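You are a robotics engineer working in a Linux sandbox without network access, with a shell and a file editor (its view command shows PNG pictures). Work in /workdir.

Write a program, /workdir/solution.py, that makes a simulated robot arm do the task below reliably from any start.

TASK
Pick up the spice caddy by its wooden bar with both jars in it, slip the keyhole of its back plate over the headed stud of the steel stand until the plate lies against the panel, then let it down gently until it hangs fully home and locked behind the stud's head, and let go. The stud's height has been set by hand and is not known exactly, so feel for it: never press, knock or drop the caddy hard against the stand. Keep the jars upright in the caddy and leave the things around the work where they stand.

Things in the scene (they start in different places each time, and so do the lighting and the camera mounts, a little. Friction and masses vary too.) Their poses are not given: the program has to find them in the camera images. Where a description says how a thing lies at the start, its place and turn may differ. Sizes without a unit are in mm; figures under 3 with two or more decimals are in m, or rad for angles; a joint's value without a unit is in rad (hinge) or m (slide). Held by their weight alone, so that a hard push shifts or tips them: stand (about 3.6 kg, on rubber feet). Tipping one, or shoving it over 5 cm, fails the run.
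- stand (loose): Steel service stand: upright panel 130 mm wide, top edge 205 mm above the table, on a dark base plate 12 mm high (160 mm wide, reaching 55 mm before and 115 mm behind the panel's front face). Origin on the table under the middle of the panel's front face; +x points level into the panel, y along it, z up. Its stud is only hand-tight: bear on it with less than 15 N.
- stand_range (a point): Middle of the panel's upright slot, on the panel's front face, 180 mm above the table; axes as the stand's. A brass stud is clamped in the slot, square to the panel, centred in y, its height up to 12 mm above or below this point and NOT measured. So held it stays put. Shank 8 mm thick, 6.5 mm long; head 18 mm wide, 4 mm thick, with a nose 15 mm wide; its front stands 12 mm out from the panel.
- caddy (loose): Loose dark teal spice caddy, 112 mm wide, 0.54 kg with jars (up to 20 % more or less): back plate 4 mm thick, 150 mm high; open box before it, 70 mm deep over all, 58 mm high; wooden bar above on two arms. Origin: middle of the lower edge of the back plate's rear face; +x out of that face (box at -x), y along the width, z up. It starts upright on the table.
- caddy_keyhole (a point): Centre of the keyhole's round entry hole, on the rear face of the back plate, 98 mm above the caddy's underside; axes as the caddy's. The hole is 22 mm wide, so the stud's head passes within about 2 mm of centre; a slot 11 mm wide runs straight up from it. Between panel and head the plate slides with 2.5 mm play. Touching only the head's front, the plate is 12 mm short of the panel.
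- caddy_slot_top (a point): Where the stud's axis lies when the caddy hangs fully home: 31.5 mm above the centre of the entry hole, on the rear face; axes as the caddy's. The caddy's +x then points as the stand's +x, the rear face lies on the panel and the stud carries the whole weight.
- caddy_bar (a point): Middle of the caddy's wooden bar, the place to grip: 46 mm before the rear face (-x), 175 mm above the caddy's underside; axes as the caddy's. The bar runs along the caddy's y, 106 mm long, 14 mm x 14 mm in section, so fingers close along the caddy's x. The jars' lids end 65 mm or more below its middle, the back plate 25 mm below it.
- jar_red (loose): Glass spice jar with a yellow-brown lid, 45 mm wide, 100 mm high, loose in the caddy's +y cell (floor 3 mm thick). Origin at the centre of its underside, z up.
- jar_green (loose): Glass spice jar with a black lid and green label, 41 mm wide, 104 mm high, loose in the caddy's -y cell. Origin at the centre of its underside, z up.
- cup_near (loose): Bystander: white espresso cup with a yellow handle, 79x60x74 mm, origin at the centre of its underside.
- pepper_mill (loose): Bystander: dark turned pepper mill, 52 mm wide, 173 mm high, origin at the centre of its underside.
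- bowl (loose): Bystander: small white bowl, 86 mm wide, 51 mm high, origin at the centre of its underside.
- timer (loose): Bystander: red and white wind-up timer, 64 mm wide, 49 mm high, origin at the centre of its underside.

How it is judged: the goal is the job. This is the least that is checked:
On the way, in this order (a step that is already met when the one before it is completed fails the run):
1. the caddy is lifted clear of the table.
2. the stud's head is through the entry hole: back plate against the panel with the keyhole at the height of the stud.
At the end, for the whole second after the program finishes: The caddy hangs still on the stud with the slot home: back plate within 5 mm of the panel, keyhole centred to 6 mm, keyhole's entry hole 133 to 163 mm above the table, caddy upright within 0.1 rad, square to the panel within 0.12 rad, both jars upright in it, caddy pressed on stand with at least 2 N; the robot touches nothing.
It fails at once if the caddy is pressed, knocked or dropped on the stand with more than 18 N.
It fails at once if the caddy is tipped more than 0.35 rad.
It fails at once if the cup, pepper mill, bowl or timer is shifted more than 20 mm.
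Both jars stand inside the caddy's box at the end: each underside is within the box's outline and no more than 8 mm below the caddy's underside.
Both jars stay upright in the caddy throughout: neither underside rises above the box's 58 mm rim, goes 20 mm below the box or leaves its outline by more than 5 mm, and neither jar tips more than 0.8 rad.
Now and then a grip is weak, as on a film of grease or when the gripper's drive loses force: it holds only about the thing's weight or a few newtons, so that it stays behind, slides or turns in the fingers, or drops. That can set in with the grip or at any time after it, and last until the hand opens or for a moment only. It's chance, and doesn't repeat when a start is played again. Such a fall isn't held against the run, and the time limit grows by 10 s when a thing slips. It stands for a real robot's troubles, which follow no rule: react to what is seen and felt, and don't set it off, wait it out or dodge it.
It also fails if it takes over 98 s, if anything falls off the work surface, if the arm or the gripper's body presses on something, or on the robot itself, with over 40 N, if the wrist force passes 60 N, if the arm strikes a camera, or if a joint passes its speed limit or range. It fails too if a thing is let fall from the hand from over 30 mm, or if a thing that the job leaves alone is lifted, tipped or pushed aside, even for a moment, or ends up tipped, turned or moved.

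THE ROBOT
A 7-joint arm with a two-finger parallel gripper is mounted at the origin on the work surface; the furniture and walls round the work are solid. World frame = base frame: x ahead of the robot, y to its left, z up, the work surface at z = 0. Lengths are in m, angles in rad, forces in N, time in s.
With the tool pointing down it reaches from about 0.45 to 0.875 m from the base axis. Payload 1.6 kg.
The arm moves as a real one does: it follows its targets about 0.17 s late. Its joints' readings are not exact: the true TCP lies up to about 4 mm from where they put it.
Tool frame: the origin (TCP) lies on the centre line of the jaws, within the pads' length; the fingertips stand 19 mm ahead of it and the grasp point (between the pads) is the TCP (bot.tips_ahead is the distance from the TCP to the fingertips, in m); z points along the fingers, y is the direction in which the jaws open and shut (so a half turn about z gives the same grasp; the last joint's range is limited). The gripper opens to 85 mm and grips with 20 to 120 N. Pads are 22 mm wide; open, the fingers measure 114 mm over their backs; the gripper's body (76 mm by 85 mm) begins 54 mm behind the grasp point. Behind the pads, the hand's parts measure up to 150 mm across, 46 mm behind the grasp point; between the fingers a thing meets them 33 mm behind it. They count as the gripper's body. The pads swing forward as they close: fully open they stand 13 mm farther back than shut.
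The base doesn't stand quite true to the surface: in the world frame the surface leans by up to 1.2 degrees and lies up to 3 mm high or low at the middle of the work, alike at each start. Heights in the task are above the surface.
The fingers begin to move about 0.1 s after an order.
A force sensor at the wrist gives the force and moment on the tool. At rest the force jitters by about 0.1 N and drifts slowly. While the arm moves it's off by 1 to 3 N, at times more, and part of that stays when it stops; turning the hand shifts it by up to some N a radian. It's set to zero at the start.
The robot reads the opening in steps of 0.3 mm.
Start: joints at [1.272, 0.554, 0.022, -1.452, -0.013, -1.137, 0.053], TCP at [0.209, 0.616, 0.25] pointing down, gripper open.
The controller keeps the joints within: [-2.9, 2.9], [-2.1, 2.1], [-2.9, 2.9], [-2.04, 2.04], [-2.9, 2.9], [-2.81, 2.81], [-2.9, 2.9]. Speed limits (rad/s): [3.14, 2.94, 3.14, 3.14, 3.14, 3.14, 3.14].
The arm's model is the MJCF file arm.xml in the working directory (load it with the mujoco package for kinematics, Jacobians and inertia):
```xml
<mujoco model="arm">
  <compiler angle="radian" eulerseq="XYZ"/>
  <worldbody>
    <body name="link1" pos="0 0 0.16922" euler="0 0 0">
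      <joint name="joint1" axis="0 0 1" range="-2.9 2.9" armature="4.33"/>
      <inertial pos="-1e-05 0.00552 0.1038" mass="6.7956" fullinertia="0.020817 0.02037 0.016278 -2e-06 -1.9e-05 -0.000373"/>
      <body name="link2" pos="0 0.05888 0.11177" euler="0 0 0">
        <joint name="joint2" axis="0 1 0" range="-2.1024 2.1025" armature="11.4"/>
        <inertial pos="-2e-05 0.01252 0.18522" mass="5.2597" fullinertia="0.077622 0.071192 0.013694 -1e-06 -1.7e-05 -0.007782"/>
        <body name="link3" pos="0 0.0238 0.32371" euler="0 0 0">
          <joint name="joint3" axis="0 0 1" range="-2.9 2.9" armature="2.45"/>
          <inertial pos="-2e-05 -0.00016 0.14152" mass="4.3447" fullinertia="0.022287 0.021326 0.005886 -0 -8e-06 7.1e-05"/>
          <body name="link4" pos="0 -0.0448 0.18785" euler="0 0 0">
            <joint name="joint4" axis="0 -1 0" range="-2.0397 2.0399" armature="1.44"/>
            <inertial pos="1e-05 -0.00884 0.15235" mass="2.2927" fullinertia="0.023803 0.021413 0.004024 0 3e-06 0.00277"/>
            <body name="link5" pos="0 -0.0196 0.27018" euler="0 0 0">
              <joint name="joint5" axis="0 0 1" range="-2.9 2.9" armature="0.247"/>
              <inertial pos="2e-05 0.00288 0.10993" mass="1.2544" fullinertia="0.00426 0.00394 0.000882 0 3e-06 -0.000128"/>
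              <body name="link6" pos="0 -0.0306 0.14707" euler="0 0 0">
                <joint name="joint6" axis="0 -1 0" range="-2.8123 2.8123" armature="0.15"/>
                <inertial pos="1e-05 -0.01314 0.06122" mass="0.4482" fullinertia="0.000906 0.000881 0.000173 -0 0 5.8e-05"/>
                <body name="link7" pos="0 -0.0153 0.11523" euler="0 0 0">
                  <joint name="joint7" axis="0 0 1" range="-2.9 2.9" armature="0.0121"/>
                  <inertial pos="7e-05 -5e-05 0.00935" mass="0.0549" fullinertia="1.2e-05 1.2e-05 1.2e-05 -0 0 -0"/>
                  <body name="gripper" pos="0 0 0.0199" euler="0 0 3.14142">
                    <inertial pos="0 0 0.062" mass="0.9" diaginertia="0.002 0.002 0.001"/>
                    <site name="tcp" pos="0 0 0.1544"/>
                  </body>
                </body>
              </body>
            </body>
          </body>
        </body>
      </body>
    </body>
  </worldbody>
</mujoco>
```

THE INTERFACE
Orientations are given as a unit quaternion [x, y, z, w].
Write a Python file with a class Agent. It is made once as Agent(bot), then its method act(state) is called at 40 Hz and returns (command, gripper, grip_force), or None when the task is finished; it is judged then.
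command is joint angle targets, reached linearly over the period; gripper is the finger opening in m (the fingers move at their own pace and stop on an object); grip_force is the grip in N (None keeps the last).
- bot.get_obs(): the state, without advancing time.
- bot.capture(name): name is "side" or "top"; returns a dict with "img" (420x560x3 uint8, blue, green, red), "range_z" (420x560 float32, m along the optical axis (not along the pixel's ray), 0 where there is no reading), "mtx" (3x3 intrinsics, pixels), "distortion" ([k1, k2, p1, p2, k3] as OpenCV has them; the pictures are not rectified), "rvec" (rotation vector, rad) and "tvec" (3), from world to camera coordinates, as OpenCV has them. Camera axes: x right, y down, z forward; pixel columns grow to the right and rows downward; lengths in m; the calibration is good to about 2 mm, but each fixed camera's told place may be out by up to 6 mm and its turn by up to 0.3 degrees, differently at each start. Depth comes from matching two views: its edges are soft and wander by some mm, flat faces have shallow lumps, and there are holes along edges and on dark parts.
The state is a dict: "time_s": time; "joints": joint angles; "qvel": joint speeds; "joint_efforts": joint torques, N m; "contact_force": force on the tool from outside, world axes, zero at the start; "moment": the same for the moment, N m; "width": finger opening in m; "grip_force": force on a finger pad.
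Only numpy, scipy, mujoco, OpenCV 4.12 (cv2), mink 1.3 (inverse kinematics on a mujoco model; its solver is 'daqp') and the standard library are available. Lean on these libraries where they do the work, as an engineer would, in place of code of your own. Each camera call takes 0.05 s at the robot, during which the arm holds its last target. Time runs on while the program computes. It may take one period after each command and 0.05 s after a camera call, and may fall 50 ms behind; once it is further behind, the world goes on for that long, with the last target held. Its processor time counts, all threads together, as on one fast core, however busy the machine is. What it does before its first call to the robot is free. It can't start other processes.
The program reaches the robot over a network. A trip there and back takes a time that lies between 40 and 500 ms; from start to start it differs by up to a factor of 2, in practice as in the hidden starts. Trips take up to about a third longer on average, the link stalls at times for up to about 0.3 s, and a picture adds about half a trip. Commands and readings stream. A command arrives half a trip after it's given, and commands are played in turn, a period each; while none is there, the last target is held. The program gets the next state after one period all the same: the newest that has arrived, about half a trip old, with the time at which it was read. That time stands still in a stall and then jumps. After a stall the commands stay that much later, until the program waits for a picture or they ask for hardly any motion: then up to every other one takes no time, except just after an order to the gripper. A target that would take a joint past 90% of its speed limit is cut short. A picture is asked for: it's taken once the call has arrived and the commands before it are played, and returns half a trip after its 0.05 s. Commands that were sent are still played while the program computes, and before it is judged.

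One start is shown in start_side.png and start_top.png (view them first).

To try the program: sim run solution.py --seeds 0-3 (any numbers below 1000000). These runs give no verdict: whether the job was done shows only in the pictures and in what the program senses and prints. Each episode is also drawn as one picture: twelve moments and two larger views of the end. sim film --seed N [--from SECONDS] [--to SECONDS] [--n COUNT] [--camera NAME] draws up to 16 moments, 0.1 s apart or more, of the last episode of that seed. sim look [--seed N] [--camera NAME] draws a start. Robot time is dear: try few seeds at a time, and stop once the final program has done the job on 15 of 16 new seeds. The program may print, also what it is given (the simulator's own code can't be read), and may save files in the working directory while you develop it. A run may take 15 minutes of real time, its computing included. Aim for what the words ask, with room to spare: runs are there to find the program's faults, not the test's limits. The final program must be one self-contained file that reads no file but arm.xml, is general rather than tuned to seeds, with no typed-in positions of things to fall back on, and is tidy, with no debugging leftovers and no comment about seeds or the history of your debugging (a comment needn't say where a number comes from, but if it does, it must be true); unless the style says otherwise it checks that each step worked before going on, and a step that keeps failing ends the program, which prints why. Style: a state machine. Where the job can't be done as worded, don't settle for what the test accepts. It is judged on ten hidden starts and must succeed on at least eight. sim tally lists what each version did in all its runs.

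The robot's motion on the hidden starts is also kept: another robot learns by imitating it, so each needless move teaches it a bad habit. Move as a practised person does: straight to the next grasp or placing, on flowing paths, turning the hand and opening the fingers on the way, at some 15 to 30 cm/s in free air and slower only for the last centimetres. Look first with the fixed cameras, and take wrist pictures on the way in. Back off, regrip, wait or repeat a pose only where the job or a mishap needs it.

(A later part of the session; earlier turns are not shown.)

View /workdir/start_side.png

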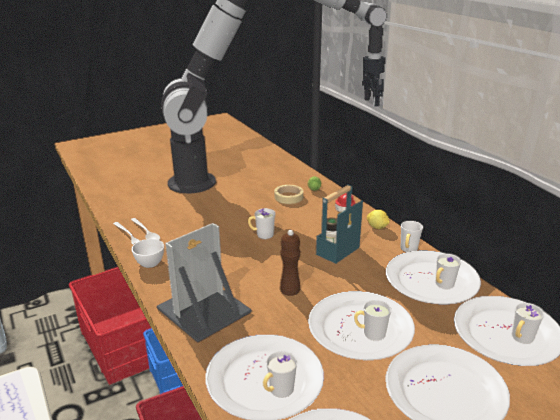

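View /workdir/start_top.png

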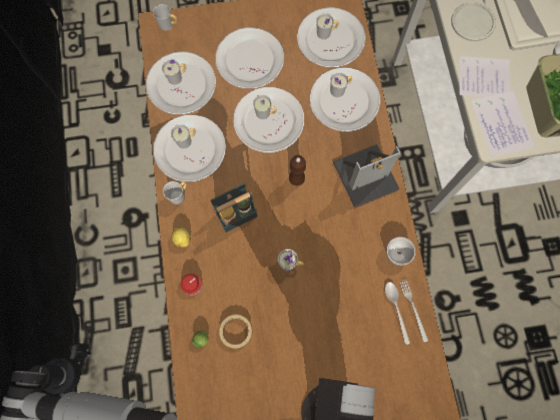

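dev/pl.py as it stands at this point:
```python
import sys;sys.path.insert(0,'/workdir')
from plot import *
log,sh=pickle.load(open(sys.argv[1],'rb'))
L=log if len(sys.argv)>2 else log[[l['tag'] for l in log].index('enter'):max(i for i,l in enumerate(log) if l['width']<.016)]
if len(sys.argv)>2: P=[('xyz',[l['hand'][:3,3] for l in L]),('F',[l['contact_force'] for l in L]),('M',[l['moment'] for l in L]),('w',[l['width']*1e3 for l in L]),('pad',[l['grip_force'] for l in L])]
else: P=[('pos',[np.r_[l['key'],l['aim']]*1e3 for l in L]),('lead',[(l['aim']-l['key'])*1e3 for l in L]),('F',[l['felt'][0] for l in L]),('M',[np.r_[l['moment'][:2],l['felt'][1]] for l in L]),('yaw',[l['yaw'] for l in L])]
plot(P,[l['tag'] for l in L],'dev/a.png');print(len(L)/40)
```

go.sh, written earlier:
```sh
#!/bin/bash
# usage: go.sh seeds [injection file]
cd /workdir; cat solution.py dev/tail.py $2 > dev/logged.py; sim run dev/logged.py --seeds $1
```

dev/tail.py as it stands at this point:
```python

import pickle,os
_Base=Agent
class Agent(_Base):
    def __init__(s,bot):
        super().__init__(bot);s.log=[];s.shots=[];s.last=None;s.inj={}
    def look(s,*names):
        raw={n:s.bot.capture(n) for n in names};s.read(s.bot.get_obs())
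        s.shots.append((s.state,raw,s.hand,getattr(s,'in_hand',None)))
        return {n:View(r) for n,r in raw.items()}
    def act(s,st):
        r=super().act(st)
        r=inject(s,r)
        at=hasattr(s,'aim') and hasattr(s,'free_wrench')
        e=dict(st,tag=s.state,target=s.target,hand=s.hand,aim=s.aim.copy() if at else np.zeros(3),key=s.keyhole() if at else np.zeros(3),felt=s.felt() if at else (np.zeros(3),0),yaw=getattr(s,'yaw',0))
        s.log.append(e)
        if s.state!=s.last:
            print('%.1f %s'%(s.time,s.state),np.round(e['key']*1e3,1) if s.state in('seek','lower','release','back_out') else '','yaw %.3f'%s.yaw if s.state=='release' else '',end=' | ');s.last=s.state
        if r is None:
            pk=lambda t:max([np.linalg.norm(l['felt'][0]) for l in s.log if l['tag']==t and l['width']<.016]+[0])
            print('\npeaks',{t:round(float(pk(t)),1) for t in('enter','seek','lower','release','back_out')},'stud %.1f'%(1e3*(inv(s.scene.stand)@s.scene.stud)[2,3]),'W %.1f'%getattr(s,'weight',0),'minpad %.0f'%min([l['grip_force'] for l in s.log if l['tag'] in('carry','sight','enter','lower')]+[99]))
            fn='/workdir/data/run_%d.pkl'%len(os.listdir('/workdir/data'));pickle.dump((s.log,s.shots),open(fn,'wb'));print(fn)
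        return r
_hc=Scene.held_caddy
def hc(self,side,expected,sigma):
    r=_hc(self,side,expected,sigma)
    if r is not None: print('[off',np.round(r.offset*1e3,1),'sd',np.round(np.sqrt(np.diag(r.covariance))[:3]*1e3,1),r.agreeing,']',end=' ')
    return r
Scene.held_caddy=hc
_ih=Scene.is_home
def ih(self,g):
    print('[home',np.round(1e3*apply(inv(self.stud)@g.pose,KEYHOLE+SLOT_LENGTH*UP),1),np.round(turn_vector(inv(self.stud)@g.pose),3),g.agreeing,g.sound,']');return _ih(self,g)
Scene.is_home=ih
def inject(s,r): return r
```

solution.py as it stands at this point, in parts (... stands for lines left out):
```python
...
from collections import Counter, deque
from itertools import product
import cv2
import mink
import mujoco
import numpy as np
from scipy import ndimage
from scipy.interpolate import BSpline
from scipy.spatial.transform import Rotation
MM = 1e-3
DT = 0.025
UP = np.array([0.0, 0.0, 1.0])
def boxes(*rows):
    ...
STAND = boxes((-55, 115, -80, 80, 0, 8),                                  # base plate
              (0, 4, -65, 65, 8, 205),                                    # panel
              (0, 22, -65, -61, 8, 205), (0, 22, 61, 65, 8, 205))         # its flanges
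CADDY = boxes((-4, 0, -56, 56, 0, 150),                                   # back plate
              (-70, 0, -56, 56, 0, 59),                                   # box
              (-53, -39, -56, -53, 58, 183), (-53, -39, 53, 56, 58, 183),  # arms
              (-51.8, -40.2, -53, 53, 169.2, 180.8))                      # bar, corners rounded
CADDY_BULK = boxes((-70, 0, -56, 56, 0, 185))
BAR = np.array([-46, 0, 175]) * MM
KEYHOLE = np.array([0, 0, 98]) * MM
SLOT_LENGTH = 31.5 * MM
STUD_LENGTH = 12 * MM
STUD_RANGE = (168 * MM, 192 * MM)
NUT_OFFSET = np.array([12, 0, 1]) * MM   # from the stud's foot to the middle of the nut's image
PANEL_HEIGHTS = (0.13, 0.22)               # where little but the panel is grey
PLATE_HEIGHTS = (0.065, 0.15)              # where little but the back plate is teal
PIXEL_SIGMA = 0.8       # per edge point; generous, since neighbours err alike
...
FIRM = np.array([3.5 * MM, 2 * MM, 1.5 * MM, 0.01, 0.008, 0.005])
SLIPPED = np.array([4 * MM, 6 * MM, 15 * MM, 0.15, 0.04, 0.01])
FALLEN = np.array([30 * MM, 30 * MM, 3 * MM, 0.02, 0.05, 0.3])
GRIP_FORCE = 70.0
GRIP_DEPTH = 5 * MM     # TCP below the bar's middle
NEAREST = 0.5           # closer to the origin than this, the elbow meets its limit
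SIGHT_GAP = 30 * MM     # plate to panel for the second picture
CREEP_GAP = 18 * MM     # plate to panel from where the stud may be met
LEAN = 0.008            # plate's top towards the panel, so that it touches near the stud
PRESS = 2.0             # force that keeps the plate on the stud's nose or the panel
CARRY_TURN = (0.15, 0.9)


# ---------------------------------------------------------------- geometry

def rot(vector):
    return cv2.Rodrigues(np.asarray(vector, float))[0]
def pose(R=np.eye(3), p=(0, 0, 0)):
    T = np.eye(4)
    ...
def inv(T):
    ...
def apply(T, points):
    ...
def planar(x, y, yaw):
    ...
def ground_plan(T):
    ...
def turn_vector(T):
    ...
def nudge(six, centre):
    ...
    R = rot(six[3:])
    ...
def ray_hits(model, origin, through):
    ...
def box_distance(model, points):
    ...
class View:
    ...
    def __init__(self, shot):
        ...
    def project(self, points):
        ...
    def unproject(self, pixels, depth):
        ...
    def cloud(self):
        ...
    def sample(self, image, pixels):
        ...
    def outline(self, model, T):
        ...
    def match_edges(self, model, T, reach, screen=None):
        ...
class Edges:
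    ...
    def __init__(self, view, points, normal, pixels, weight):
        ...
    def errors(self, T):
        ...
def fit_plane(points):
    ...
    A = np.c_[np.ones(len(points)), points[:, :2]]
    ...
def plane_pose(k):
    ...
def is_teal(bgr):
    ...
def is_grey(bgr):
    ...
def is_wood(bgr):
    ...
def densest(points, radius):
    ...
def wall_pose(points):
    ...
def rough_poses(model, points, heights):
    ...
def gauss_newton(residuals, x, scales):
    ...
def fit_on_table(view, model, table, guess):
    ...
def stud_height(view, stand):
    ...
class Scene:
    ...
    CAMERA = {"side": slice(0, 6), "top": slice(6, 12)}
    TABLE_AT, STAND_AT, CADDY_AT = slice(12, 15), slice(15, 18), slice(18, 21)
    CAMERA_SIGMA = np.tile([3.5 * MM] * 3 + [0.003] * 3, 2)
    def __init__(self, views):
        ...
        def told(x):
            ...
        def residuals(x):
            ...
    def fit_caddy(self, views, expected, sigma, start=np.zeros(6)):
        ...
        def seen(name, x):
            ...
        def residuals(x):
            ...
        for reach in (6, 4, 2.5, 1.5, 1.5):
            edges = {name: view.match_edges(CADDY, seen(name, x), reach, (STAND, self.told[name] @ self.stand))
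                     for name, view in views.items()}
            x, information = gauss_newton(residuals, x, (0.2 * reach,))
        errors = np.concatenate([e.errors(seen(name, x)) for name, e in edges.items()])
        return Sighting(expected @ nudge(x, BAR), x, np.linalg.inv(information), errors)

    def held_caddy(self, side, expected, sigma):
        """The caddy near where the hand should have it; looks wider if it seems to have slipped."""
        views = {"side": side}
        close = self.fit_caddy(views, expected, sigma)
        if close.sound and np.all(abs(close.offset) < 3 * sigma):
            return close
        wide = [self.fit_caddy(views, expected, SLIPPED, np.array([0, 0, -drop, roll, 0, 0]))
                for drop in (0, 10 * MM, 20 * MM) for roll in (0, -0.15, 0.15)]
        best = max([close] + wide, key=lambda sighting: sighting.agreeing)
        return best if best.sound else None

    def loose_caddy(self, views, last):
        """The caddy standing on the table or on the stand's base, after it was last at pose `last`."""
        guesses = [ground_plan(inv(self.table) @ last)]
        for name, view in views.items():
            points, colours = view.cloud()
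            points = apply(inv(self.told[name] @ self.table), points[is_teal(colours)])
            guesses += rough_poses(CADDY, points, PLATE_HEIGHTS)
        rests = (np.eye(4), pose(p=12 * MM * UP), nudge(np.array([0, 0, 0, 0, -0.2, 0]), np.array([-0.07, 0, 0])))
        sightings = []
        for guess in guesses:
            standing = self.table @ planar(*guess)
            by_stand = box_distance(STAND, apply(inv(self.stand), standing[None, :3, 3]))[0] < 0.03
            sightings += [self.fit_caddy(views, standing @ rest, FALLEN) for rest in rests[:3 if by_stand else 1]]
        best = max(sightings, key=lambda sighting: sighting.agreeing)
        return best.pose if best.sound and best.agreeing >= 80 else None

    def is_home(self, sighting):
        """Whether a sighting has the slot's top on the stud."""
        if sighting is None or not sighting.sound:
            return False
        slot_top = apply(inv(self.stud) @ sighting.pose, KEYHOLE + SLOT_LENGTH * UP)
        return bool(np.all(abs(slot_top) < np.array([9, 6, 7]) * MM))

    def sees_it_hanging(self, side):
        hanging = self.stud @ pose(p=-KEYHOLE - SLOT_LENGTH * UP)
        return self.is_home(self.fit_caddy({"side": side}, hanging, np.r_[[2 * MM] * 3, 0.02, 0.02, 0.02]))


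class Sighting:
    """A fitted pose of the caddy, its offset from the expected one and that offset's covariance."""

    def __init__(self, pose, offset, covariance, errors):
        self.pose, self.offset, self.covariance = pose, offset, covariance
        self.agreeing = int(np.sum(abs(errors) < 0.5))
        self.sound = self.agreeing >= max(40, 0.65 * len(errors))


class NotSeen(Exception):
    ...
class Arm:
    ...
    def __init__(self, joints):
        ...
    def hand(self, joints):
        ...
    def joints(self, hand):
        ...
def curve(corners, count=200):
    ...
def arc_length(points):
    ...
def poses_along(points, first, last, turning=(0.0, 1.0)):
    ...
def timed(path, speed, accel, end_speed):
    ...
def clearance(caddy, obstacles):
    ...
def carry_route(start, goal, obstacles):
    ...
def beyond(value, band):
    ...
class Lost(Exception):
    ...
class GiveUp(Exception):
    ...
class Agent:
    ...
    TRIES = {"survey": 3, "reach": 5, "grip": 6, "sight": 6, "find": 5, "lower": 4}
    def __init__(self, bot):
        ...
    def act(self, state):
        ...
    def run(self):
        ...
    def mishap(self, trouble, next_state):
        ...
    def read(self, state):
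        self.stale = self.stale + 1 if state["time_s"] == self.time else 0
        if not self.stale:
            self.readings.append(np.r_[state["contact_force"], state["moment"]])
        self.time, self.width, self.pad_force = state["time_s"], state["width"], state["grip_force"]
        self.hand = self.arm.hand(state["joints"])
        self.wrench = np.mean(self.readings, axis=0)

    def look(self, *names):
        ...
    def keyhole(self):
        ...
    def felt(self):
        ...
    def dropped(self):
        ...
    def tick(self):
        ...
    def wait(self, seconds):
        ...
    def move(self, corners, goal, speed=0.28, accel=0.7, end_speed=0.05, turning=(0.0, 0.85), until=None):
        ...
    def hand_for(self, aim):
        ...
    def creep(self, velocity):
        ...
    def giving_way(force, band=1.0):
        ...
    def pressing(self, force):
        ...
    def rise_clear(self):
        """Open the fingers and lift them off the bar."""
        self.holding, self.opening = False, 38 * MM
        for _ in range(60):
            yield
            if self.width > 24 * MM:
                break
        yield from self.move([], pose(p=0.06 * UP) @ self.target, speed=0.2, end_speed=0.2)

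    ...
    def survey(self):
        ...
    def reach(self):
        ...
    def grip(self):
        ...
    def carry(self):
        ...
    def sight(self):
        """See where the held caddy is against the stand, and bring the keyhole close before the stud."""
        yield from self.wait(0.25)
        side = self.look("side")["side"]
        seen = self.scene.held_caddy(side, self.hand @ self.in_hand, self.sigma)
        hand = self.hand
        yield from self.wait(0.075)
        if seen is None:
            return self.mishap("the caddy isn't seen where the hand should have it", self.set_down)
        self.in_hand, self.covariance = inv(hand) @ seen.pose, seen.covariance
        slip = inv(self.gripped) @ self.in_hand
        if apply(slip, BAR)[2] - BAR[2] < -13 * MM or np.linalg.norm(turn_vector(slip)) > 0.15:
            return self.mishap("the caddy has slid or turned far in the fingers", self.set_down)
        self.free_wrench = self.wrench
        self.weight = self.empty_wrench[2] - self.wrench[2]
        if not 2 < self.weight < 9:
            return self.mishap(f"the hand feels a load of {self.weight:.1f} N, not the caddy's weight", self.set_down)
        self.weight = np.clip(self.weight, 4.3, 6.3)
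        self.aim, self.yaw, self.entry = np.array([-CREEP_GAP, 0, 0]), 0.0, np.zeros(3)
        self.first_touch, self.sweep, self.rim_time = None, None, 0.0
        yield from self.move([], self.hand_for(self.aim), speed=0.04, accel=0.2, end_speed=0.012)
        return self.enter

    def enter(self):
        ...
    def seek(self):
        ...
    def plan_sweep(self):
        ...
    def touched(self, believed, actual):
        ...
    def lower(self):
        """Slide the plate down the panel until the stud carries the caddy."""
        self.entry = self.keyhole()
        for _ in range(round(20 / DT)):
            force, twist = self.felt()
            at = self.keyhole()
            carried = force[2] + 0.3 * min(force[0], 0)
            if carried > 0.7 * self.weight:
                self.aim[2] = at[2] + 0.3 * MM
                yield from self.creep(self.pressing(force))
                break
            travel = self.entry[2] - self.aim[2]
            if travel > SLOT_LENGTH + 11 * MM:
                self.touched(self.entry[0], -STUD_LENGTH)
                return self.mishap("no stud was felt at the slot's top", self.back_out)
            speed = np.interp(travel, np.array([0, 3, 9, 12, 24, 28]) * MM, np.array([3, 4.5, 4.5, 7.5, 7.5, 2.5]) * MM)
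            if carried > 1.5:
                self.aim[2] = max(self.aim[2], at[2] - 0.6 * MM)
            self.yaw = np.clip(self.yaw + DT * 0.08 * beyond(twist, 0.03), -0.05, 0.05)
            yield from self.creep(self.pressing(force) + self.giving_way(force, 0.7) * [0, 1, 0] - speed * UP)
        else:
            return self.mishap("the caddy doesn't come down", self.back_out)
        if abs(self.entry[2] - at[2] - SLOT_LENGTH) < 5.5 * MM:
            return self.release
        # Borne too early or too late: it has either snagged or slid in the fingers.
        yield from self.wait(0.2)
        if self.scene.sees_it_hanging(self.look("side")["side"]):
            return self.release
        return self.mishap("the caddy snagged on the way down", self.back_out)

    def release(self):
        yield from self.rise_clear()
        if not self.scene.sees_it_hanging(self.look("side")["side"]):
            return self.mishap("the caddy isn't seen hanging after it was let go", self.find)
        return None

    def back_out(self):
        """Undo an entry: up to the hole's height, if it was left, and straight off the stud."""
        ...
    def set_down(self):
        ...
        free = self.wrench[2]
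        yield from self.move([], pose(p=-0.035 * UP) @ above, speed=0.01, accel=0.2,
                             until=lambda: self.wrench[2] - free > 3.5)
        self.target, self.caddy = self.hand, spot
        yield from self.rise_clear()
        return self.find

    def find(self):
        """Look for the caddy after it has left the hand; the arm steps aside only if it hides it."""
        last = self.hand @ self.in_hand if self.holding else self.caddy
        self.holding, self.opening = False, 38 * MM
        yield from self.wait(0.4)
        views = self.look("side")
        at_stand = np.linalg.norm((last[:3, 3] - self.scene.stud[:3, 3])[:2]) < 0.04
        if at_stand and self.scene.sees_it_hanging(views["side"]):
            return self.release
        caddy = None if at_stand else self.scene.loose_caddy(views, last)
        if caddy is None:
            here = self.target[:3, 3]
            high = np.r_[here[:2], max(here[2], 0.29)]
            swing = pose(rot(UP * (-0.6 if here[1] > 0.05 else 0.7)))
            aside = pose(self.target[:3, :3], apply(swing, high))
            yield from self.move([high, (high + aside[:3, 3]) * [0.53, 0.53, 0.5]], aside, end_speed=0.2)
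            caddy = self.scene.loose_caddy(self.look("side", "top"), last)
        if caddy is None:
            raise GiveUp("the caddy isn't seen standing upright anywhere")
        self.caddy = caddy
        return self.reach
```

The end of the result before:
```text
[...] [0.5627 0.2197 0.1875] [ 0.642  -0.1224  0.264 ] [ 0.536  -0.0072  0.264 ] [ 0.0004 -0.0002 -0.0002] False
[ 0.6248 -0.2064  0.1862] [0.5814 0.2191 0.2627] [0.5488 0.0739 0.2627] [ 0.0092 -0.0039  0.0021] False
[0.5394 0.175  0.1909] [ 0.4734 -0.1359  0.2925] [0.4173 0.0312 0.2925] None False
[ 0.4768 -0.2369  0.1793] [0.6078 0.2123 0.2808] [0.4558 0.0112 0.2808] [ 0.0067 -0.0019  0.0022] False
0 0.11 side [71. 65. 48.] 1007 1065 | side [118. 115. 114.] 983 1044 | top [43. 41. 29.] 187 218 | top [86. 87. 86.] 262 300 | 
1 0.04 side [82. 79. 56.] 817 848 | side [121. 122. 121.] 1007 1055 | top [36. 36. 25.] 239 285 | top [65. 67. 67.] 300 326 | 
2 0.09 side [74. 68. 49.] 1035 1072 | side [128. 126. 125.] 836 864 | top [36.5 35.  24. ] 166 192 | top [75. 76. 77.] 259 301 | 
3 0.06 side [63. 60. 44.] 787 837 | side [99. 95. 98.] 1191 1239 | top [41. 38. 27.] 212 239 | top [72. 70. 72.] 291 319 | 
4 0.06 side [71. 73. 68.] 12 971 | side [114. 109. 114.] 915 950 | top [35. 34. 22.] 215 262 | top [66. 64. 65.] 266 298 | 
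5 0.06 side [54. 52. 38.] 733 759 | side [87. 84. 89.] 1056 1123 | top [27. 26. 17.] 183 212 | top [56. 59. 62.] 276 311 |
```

```bash
cd /workdir; dev/go.sh 4-9
```

```text
seed 4: ran (25.13 s, 0.28 s of it while the program computed)
  peaks (forces smoothed over 0.04 s; joint_speed as a share of its limit): {'wrist_N': 7.69, 'joint_speed': 0.22}
  printed:
    0.7 reach   | 5.1 grip   | 5.9 carry   | 8.6 sight   | [off [-1.3 -0.3  0.5 -3.3 -1.4  0.2] sd [2.3 0.8 1. ] 161 ] 10.2 enter   | 14.4 lower [-1.8 -0.2 -0.2]  | 22.0 release [ -2.2  -0.1 -33. ] yaw -0.002 | [home [ 0.2 -1.3  0.4] [-0.001 -0.011 -0.001] 139 True ]
    done: the caddy hangs on the stud
    
    peaks {'enter': 2.0, 'seek': 0.0, 'lower': 6.5, 'release': 9.9, 'back_out': 0.0} stud 191.1 W 4.6 minpad 68
    /workdir/data/run_12.pkl
seed 5: ran (24.35 s, 0.18 s of it while the program computed)
  peaks (forces smoothed over 0.04 s; joint_speed as a share of its limit): {'wrist_N': 8.28, 'joint_speed': 0.21}
  printed:
    0.7 reach   | 4.1 grip   | 4.8 carry   | 8.1 sight   | [off [-2.4  1.4  1.3  2.2 -0.1  0.2] sd [2.4 0.5 1.1] 112 ] 9.5 enter   | 14.5 lower [ 2.1  0.1 -0.2]  | 21.4 release [  1.9  -0.  -31.3] yaw -0.007 | [home [ 0.1  0.1 -0.1] [-0.002 -0.     0.002] 77 True ]
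    done: the caddy hangs on the stud
    
    peaks {'enter': 2.0, 'seek': 0.0, 'lower': 6.2, 'release': 8.6, 'back_out': 0.0} stud 181.4 W 5.2 minpad 50
    /workdir/data/run_11.pkl
seed 6: ran (25.04 s, 0.22 s of it while the program computed)
  peaks (forces smoothed over 0.04 s; joint_speed as a share of its limit): {'wrist_N': 9.42, 'joint_speed': 0.39}
  printed:
    0.6 reach   | 4.8 grip   | 5.6 carry   | 8.2 sight   | [off [ 0.  -0.1 -0.2  1.3  0.3  0.8] sd [2. 1. 1.] 163 ] 9.7 enter   | 14.4 lower [-0.2 -0.3 -0.3]  | 22.0 release [ -0.5   0.  -32.2] yaw -0.008 | [home [ 0.5 -0.6 -0.4] [ 0.002 -0.006 -0.004] 112 True ]
    done: the caddy hangs on the stud
    
    peaks {'enter': 2.0, 'seek': 0.0, 'lower': 6.3, 'release': 11.4, 'back_out': 0.0} stud 173.6 W 4.9 minpad 68
    /workdir/data/run_14.pkl
seed 7: ran (23.88 s, 0.28 s of it while the program computed)
  peaks (forces smoothed over 0.04 s; joint_speed as a share of its limit): {'wrist_N': 7.6, 'joint_speed': 0.38}
  printed:
    0.6 reach   | 3.6 grip   | 4.3 carry   | 7.2 sight   | [off [-1.  -0.4 -0.5  4.4 -1.4 -0.6] sd [2.1 0.7 1. ] 137 ] 8.7 enter   | 13.4 lower [-0.5 -0.1 -0.3]  | 21.0 release [ -0.7  -0.1 -32.9] yaw -0.010 | [home [-0.1 -0.3 -0.3] [ 0.004 -0.    -0.001] 75 True ]
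    done: the caddy hangs on the stud
    
    peaks {'enter': 2.0, 'seek': 0.0, 'lower': 6.7, 'release': 9.1, 'back_out': 0.0} stud 187.9 W 5.4 minpad 68
    /workdir/data/run_13.pkl
seed 8: ran (24.71 s, 0.16 s of it while the program computed)
  peaks (forces smoothed over 0.04 s; joint_speed as a share of its limit): {'wrist_N': 8.54, 'joint_speed': 0.19}
  printed:
    0.6 reach   | 4.8 grip   | 5.6 carry   | 8.2 sight   | [off [-0.  -0.6 -0.6 -0.6  1.7  0.5] sd [1.6 1.3 0.9] 169 ] 9.6 enter   | 14.3 lower [-0.5 -0.1 -0.3]  | 21.8 release [ -0.8   0.  -32.6] yaw -0.005 | [home [-0.6 -1.5 -0.1] [ 0.004 -0.01  -0.005] 136 True ]
    done: the caddy hangs on the stud
    
    peaks {'enter': 1.8, 'seek': 0.0, 'lower': 6.0, 'release': 9.2, 'back_out': 0.0} stud 182.4 W 4.4 minpad 68
    /workdir/data/run_15.pkl
seed 9: ran (23.97 s, 0.2 s of it while the program computed)
  peaks (forces smoothed over 0.04 s; joint_speed as a share of its limit): {'wrist_N': 8.07, 'joint_speed': 0.38}
  printed:
    0.7 reach   | 4.1 grip   | 4.8 carry   | 7.6 sight   | [off [-1.8 -0.   0.4  0.3 -0.1  0.3] sd [1.7 1.2 0.9] 144 ] 9.2 enter   | 14.1 lower [ 0.8  0.  -0.3]  | 20.8 release [  0.8   0.1 -30.5] yaw -0.009 | [home [ 0.  -1.5  0.2] [-0.008 -0.012  0.002] 134 True ]
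    done: the caddy hangs on the stud
    
    peaks {'enter': 1.9, 'seek': 0.0, 'lower': 7.2, 'release': 8.9, 'back_out': 0.0} stud 185.1 W 5.0 minpad 68
    /workdir/data/run_16.pkl
seed 4 drawn, picture: /workdir/pics/film_16_4.png
seed 5 drawn, picture: /workdir/pics/film_16_5.png
seed 6 drawn, picture: /workdir/pics/film_16_6.png
seed 7 drawn, picture: /workdir/pics/film_16_7.png
seed 8 drawn, picture: /workdir/pics/film_16_8.png
seed 9 drawn, picture: /workdir/pics/film_16_9.png
6 run
```

```bash
cd /workdir; python dev/pl.py data/run_11.pkl all; cp dev/a.png dev/b.png; python dev/pl.py data/run_14.pkl
```

View /workdir/dev/a.png

View /workdir/dev/b.png

```text
21.525
12.675
```

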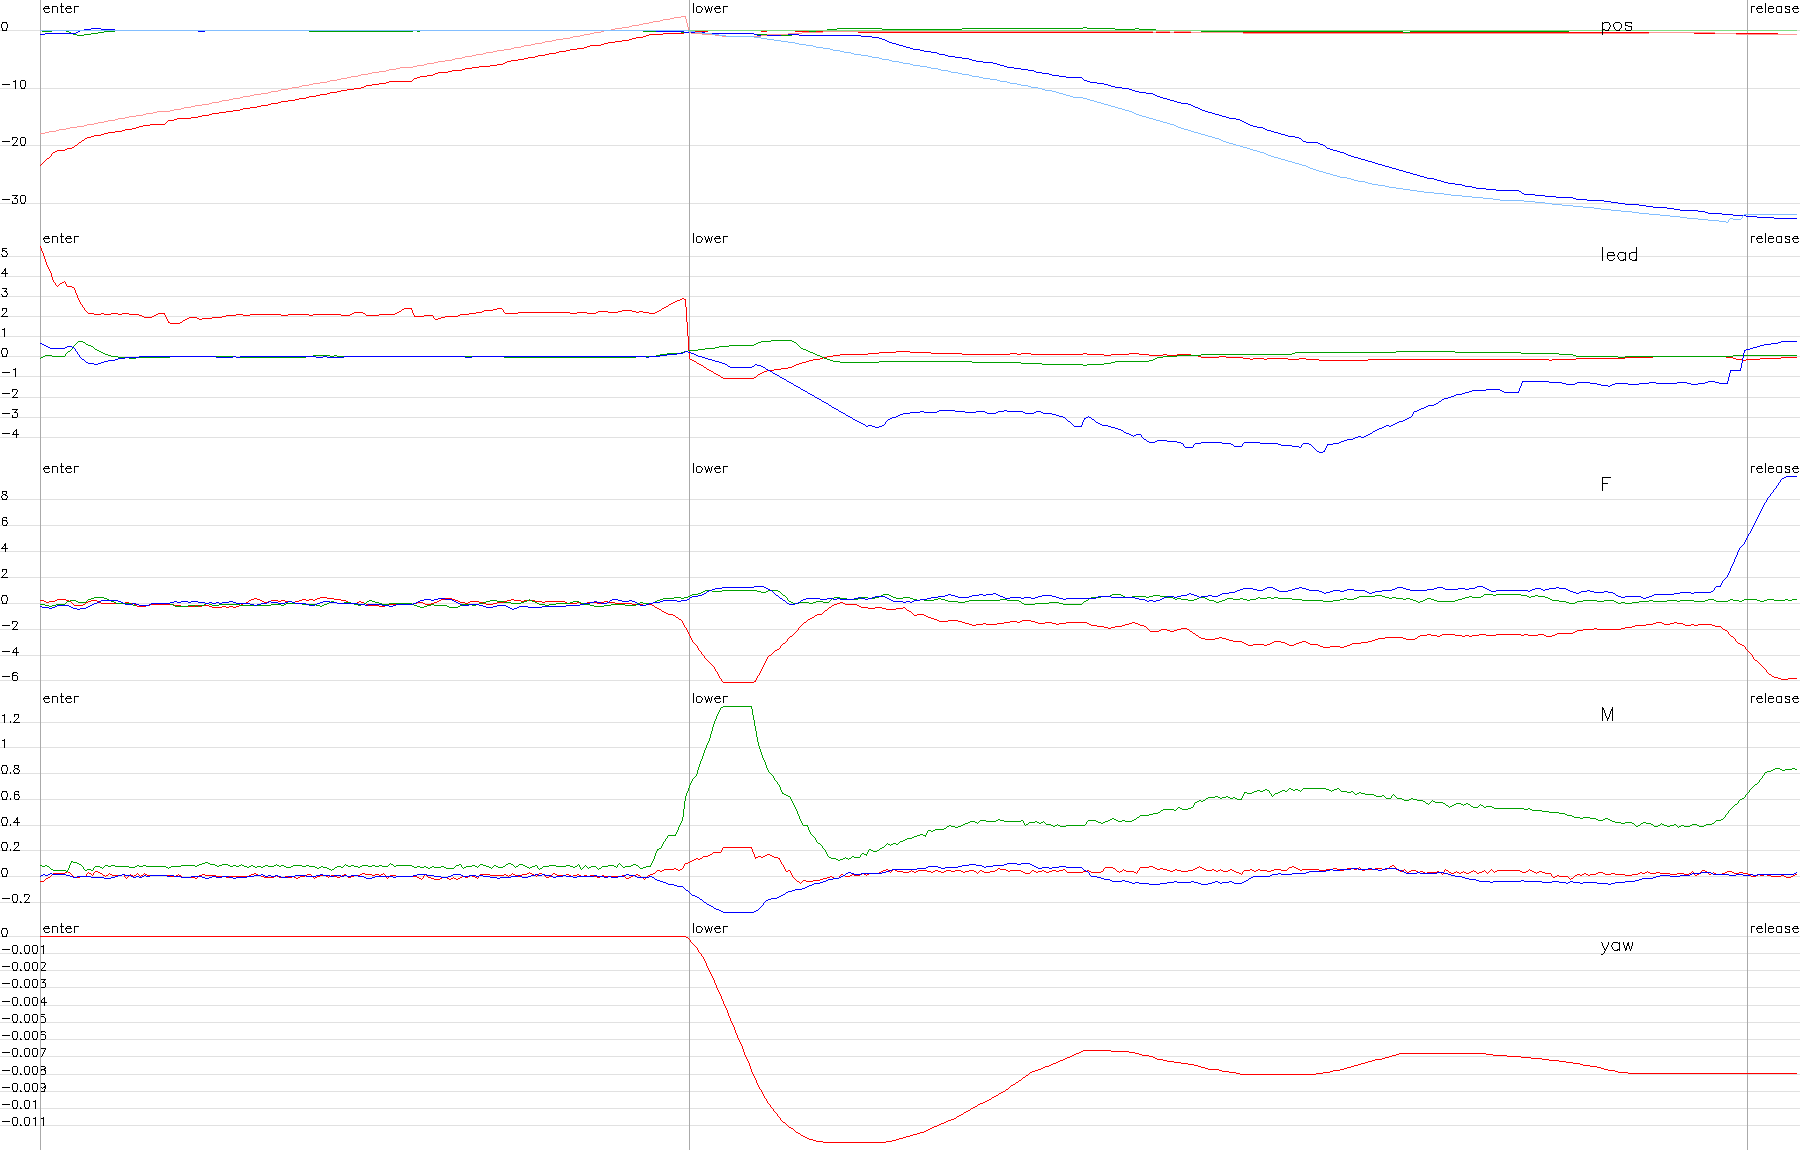

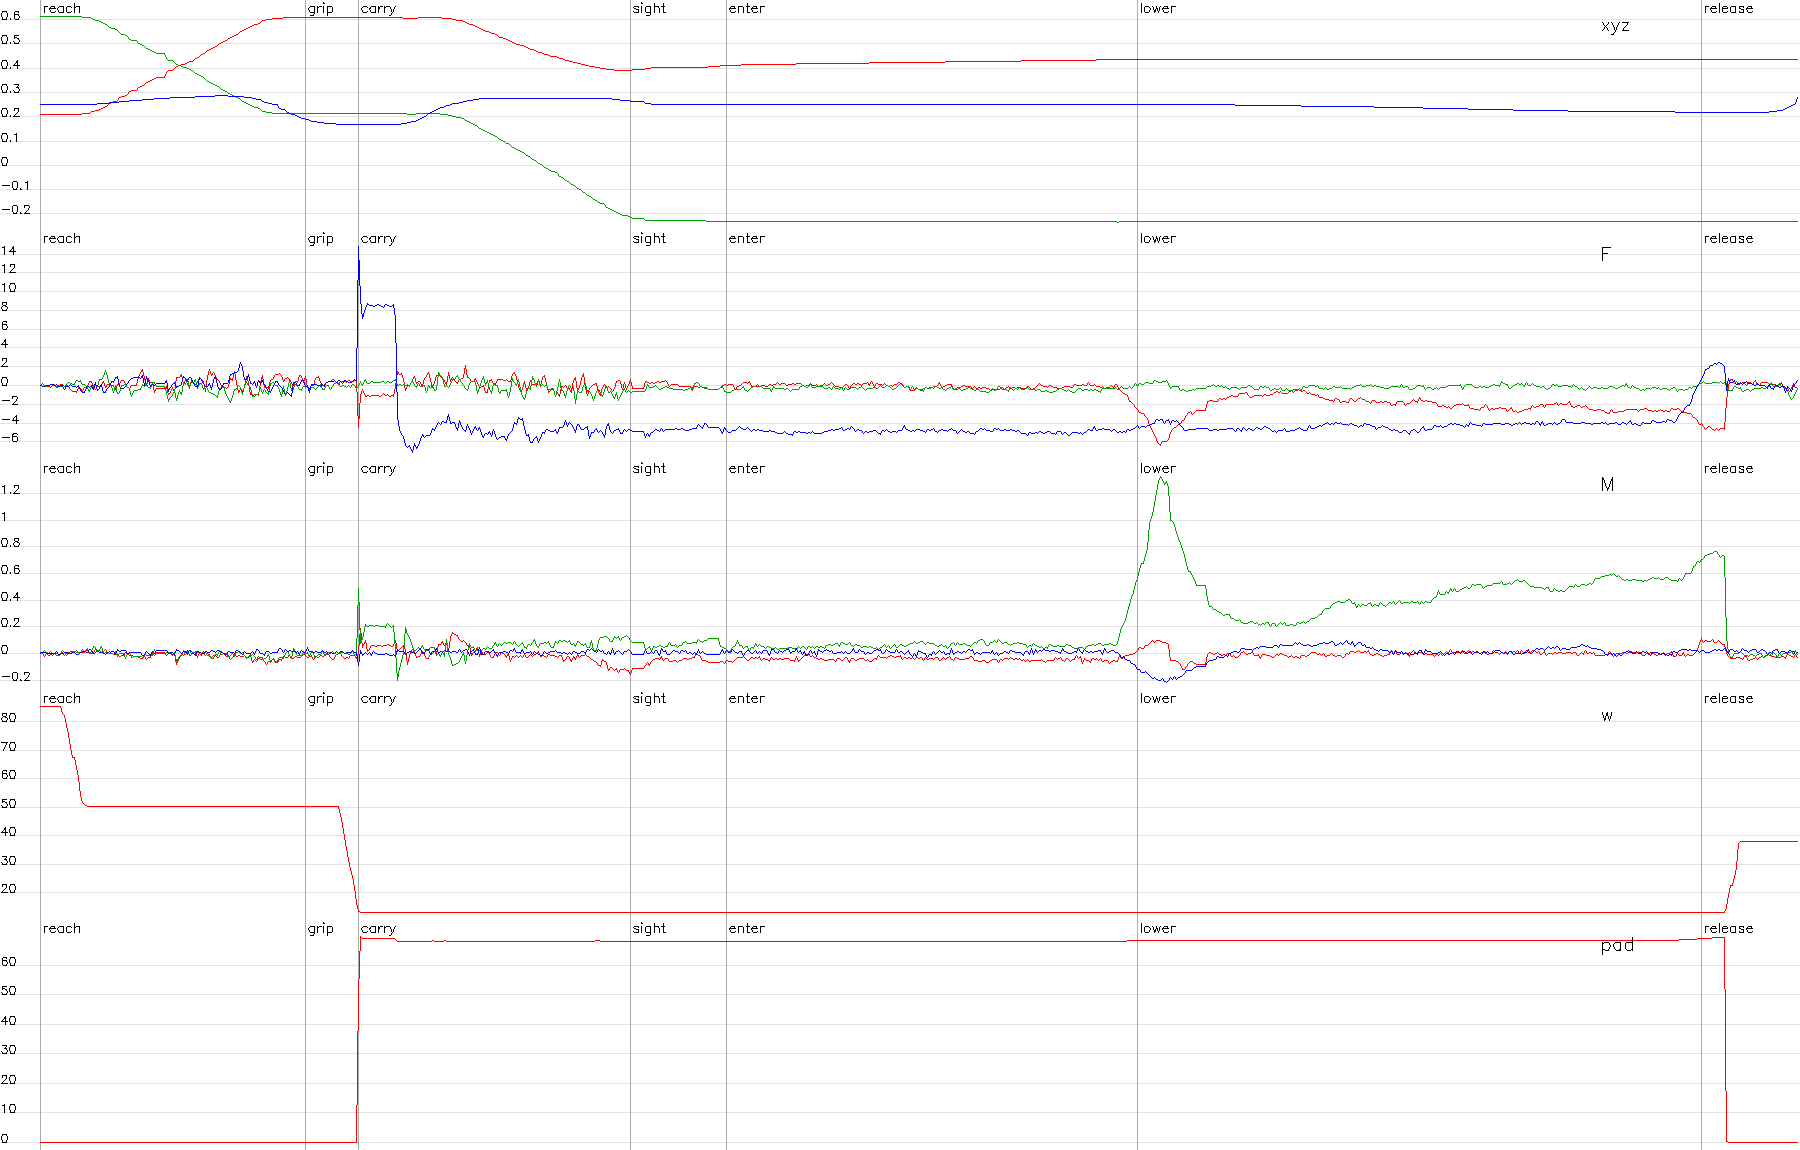

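```bash
cd /workdir; python - <<'E'
s=open('solution.py').read()
def rep(a,b):
    global s
    assert s.count(a)==1,(s.count(a),a); s=s.replace(a,b)
rep('''            speed = np.interp(travel, np.array([0, 3, 9, 12, 24, 28]) * MM, np.array([3, 4.5, 4.5, 7.5, 7.5, 2.5]) * MM)
''','''            # After a jolt the caddy may hang lower in the fingers, and come home at any moment.
            jolted |= abs(self.readings[-1][2] - self.wrench[2]) > 1.3 or self.pad_force < 0.8 * self.grip_force
            speed = min(np.interp(travel, *DESCENT), 2.5 * MM if jolted else np.inf)
''')
rep("        self.entry = self.keyhole()\n        for _ in range(round(20 / DT)):","        self.entry, jolted = self.keyhole(), False\n        for _ in range(round(25 / DT)):")
rep("CARRY_TURN = (0.15, 0.9)","""CARRY_TURN = (0.15, 0.9)    # shares of the way between which the caddy is turned
DESCENT = np.array([[0, 3, 9, 11, 25, 28, 29.5],            # way down the slot
                    [3, 4.5, 4.5, 6, 6, 3, 1.7]]) * MM      # and speed there""")
rep("            self.yaw = np.clip(self.yaw + DT * 0.08 * beyond(twist, 0.03), -0.05, 0.05)\n","            if not self.stale:\n                self.yaw = np.clip(self.yaw + DT * 0.08 * beyond(twist, 0.03), -0.05, 0.05)\n")
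a=s.index("    def loose_caddy");b=s.index("class Sighting")
s=s[:a]+'''    def loose_caddy(self, views, last):
        """The caddy standing on the table or on the stand's base, after it was last at pose `last`."""
        guesses = [ground_plan(inv(self.table) @ last)]
        for name, view in views.items():
            points, colours = view.cloud()
            points = apply(inv(self.told[name] @ self.table), points[is_teal(colours)])
            guesses += rough_poses(CADDY, points, PLATE_HEIGHTS)
        on_base = pose(p=12 * MM * UP)
        half_on_base = nudge(np.array([0, 0, 0, 0, -0.2, 0]), np.array([-70, 0, 0]) * MM)
        sightings = []
        for guess in guesses:
            standing = self.table @ planar(*guess)
            sightings.append(self.fit_caddy(views, standing, FALLEN))
            if box_distance(STAND, apply(inv(self.stand), standing[None, :3, 3]))[0] < 0.03:
                sightings += [self.fit_caddy(views, standing @ rest, FALLEN) for rest in (on_base, half_on_base)]
        return best_of(sightings, 80)

    def hanging_caddy(self, views):
        """The caddy with the top of its slot on the stud."""
        home = self.stud @ pose(p=-KEYHOLE - SLOT_LENGTH * UP)
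        sighting = self.fit_caddy(views, home, HANGING)
        miss = apply(inv(self.stud) @ sighting.pose, KEYHOLE + SLOT_LENGTH * UP)
        return best_of([sighting]) if np.all(abs(miss) < np.array([8, 6, 7]) * MM) else None


def best_of(sightings, least=40):
    """The sighting that most edge points agree with, if there is a sound one."""
    sound = [s for s in sightings if s is not None and s.agreeing >= max(least, 0.65 * s.matched)]
    return max(sound, key=lambda s: s.agreeing, default=None)


'''+s[b:]
rep('''        self.agreeing = int(np.sum(abs(errors) < 0.5))
        self.sound = self.agreeing >= max(40, 0.65 * len(errors))
''','''        self.matched, self.agreeing = len(errors), int(np.sum(abs(errors) < 0.5))
''')
rep('''    def held_caddy(self, side, expected''','''    def held_caddy(self, views, expected''')
rep('''        views = {"side": side}
        close''','''        close''')
rep("if close.sound and np.all","if best_of([close]) and np.all")
rep('''        best = max([close] + wide, key=lambda sighting: sighting.agreeing)
        return best if best.sound else None
''','''        return best_of([close] + wide)
''')
rep("FALLEN =","HANGING = np.array([2 * MM, 2 * MM, 2 * MM, 0.02, 0.02, 0.02])\nFALLEN =")
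rep('''        side = self.look("side")["side"]
        seen = self.scene.held_caddy(side,''','''        views = self.look("side")
        seen = self.scene.held_caddy(views,''')
s=s.replace('self.scene.sees_it_hanging(self.look("side")["side"])','self.scene.hanging_caddy(self.look("side"))')
a=s.index("    def find(self)")
s=s[:a]+'''    def find(self):
        """Look for the caddy after it has left the hand; the arm steps aside only if it must."""
        scene = self.scene
        last = self.hand @ self.in_hand if self.holding else self.caddy
        at_stand = np.linalg.norm((apply(last, BAR) - scene.stud[:3, 3])[:2]) < 0.11
        self.holding, self.opening = False, 38 * MM
        yield from self.wait(0.4)
        views = self.look("side")
        if at_stand and scene.hanging_caddy(views):
            return self.release
        seen = None if at_stand else scene.loose_caddy(views, last)
        if seen is None:
            here = self.target[:3, 3]
            high = np.r_[here[:2], max(here[2], 0.3)]
            aside = pose(self.target[:3, :3], rot(UP * (-0.55 if here[1] > 0.05 else 0.65)) @ high)
            yield from self.move([high, (high + aside[:3, 3]) * [0.53, 0.53, 0.5]], aside, end_speed=0.2)
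            views = self.look("side", "top")
            hanging = scene.hanging_caddy(views)
            seen = best_of([hanging, scene.loose_caddy(views, last)])
            if seen is None:
                raise GiveUp("the caddy isn't seen hanging or standing upright anywhere")
            if seen is hanging:
                return None
        self.caddy = seen.pose
        return self.reach
'''
rep('''        """Open the fingers and lift them off the bar."""
''','''        """Open the fingers and lift them off the bar."""
''')
rep('''    def release(self):
''','''    def release(self):
        self.caddy = self.hand @ self.in_hand
''')
open('solution.py','w').write(s)
t=open('dev/tail.py').read()
a=t.index("_ih=");b=t.index("def inject")
t=t[:a]+'''_h=Scene.hanging_caddy;_l=Scene.loose_caddy
def hh(self,v):
    g=_h(self,v);print('[home',None if g is None else (np.round(1e3*g.offset,1),g.agreeing,g.matched),']');return g
def ll(self,v,last):
    g=_l(self,v,last);print('[loose',None if g is None else (np.round((inv(self.stand)@g.pose)[:3,3],4),np.round(turn_vector(inv(self.stand)@g.pose),3),g.agreeing,g.matched),']');return g
Scene.hanging_caddy=hh;Scene.loose_caddy=ll
'''+t[b:]
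t=t.replace("r.agreeing,']'","r.agreeing,r.matched,']'").replace("%len(os.listdir('/workdir/data'))","%int(abs(s.shots[0][1]['top']['tvec'][0])*1e6)")
open('dev/tail.py','w').write(t)
E
sed -i 's#> dev/logged.py; sim run dev/logged.py#> dev/logged$3.py; sim run dev/logged$3.py#' dev/go.sh
mk(){ cat > dev/inj_$1.py <<E
def inject(s,r):
    if r is None: return r
    if 'n' not in s.inj and ($2): s.inj['n']=$3
    if s.inj.get('n',0)>0:
        s.inj['n']-=1; return r[0],$4,r[2]
    return r
E
}
mk stay "s.state=='carry'" 22 0.017
mk drop "s.state=='carry' and s.target[2,3]>.24 and abs(s.target[1,3]-s.route[0][1])>.3" 8 0.02
mk enter "s.state=='enter'" 8 0.02
mk lower "s.state=='lower' and s.aim[2]<-.015" 8 0.02
for p in "10 stay" "11 drop" "12 enter" "13 lower"; do set -- $p; dev/go.sh $1 dev/inj_$2.py $2; done
```

```text
seed 10: stopped at 1.90 s: the program stopped with an error, or used up its computing time (1.9 s, 0.24 s of it while the program computed)
  peaks (forces smoothed over 0.04 s; joint_speed as a share of its limit): {'wrist_N': 0.02, 'joint_speed': 0.0}
  printed:
    Traceback (most recent call last):
      File "/workdir/dev/loggedstay.py", line 1029, in act
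        print('\npeaks',{t:round(float(pk(t)),1) for t in('enter','seek','lower','release','back_out')},'stud %.1f'%(1e3*(inv(s.scene.stand)@s.scene.stud)[2,3]),'W %.1f'%getattr(s,'weight',0),'minpad %.0f'%min([l['grip_force'] for l in s.log if l['tag'] in('carry','sight','enter','lower')]+[99]))
                                                                                                                              ^^^^^^^
    AttributeError: 'Agent' object has no attribute 'scene'
    0.4 survey   | 0.6 s, survey: the caddy isn't in the pictures
    1.2 s, survey: the caddy isn't in the pictures
    1.8 s, survey: the caddy isn't in the pictures
    giving up: 'survey' keeps failing; last trouble: the caddy isn't in the pictures
seed 10 drawn, picture: /workdir/pics/film_17_10.png
1 run
seed 11: ran (24.78 s, 0.13 s of it while the program computed)
  peaks (forces smoothed over 0.04 s; joint_speed as a share of its limit): {'wrist_N': 7.83, 'joint_speed': 0.22}
  printed:
    0.5 reach   | 4.5 grip   | 5.3 carry   | 7.5 sight   | [off [ 2.1 -0.4 -1.  -2.2  1.4  0.2] sd [2.1 0.8 1. ] 161 180 ] 8.9 enter   | 13.3 lower [-0.1 -0.2 -0.2]  | 21.9 release [ -0.5   0.  -32.3] yaw -0.007 | [home (array([-0.1, -0.5,  0.2,  2.5, -6.4, -3.5]), 114, 121) ]
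    done: the caddy hangs on the stud
    
    peaks {'enter': 2.0, 'seek': 0.0, 'lower': 6.2, 'release': 7.1, 'back_out': 0.0} stud 179.9 W 4.8 minpad 68
    /workdir/data/run_110694.pkl
seed 11 drawn, picture: /workdir/pics/film_18_11.png
1 run
seed 12: ran (14.39 s, 0.35 s of it while the program computed)
  peaks (forces smoothed over 0.04 s; joint_speed as a share of its limit): {'wrist_N': 6.36, 'joint_speed': 0.2}
  printed:
    0.6 reach   | 3.9 grip   | 4.6 carry   | 7.1 sight   | [off [-1.3  0.2  0.2  3.4 -1.3 -0.1] sd [2.1 0.6 1. ] 137 146 ] 8.6 enter   | 9.2 s, enter: the caddy slipped out of the fingers
    9.2 find   | [home None ]
    [home None ]
    [loose None ]
    giving up: the caddy isn't seen hanging or standing upright anywhere
    
    peaks {'enter': 3.8, 'seek': 0.0, 'lower': 0.0, 'release': 0.0, 'back_out': 0.0} stud 191.0 W 4.6 minpad 0
    /workdir/data/run_103767.pkl
seed 12 drawn, picture: /workdir/pics/film_19_12.png
1 run
seed 13: ran (26.19 s, 0.22 s of it while the program computed)
  peaks (forces smoothed over 0.04 s; joint_speed as a share of its limit): {'wrist_N': 14.9, 'joint_speed': 0.21}
  printed:
    0.6 reach   | 4.0 grip   | 4.7 carry   | 5.7 s, carry: the caddy slipped out of the fingers
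    5.7 find   | [loose (array([ 4.170e-02,  4.562e-01, -4.000e-04]), array([-0.002, -0.002, -0.25 ]), 226, 241) ]
    6.5 reach   | 7.7 grip   | 8.4 carry   | 11.6 sight   | [off [-2.7  1.8  1.4  4.5 -0.3  0.8] sd [2.3 0.5 1. ] 118 131 ] 13.2 enter   | 18.3 lower [ 1.9  0.  -0.2]  | [home (array([ 0.4, -0. , -0.8, -1.1,  0.3,  0.7]), 70, 72) ]
    23.0 release [  1.6  -0.1 -14.5] yaw -0.004 | [home (array([ 0.2, -0.1, -0.4,  2.1,  0.9,  2.6]), 73, 78) ]
    done: the caddy hangs on the stud
    
    peaks {'enter': 2.0, 'seek': 0.0, 'lower': 15.0, 'release': 14.2, 'back_out': 0.0} stud 171.9 W 5.1 minpad 0
    /workdir/data/run_115574.pkl
seed 13 drawn, picture: /workdir/pics/film_20_13.png
1 run
```

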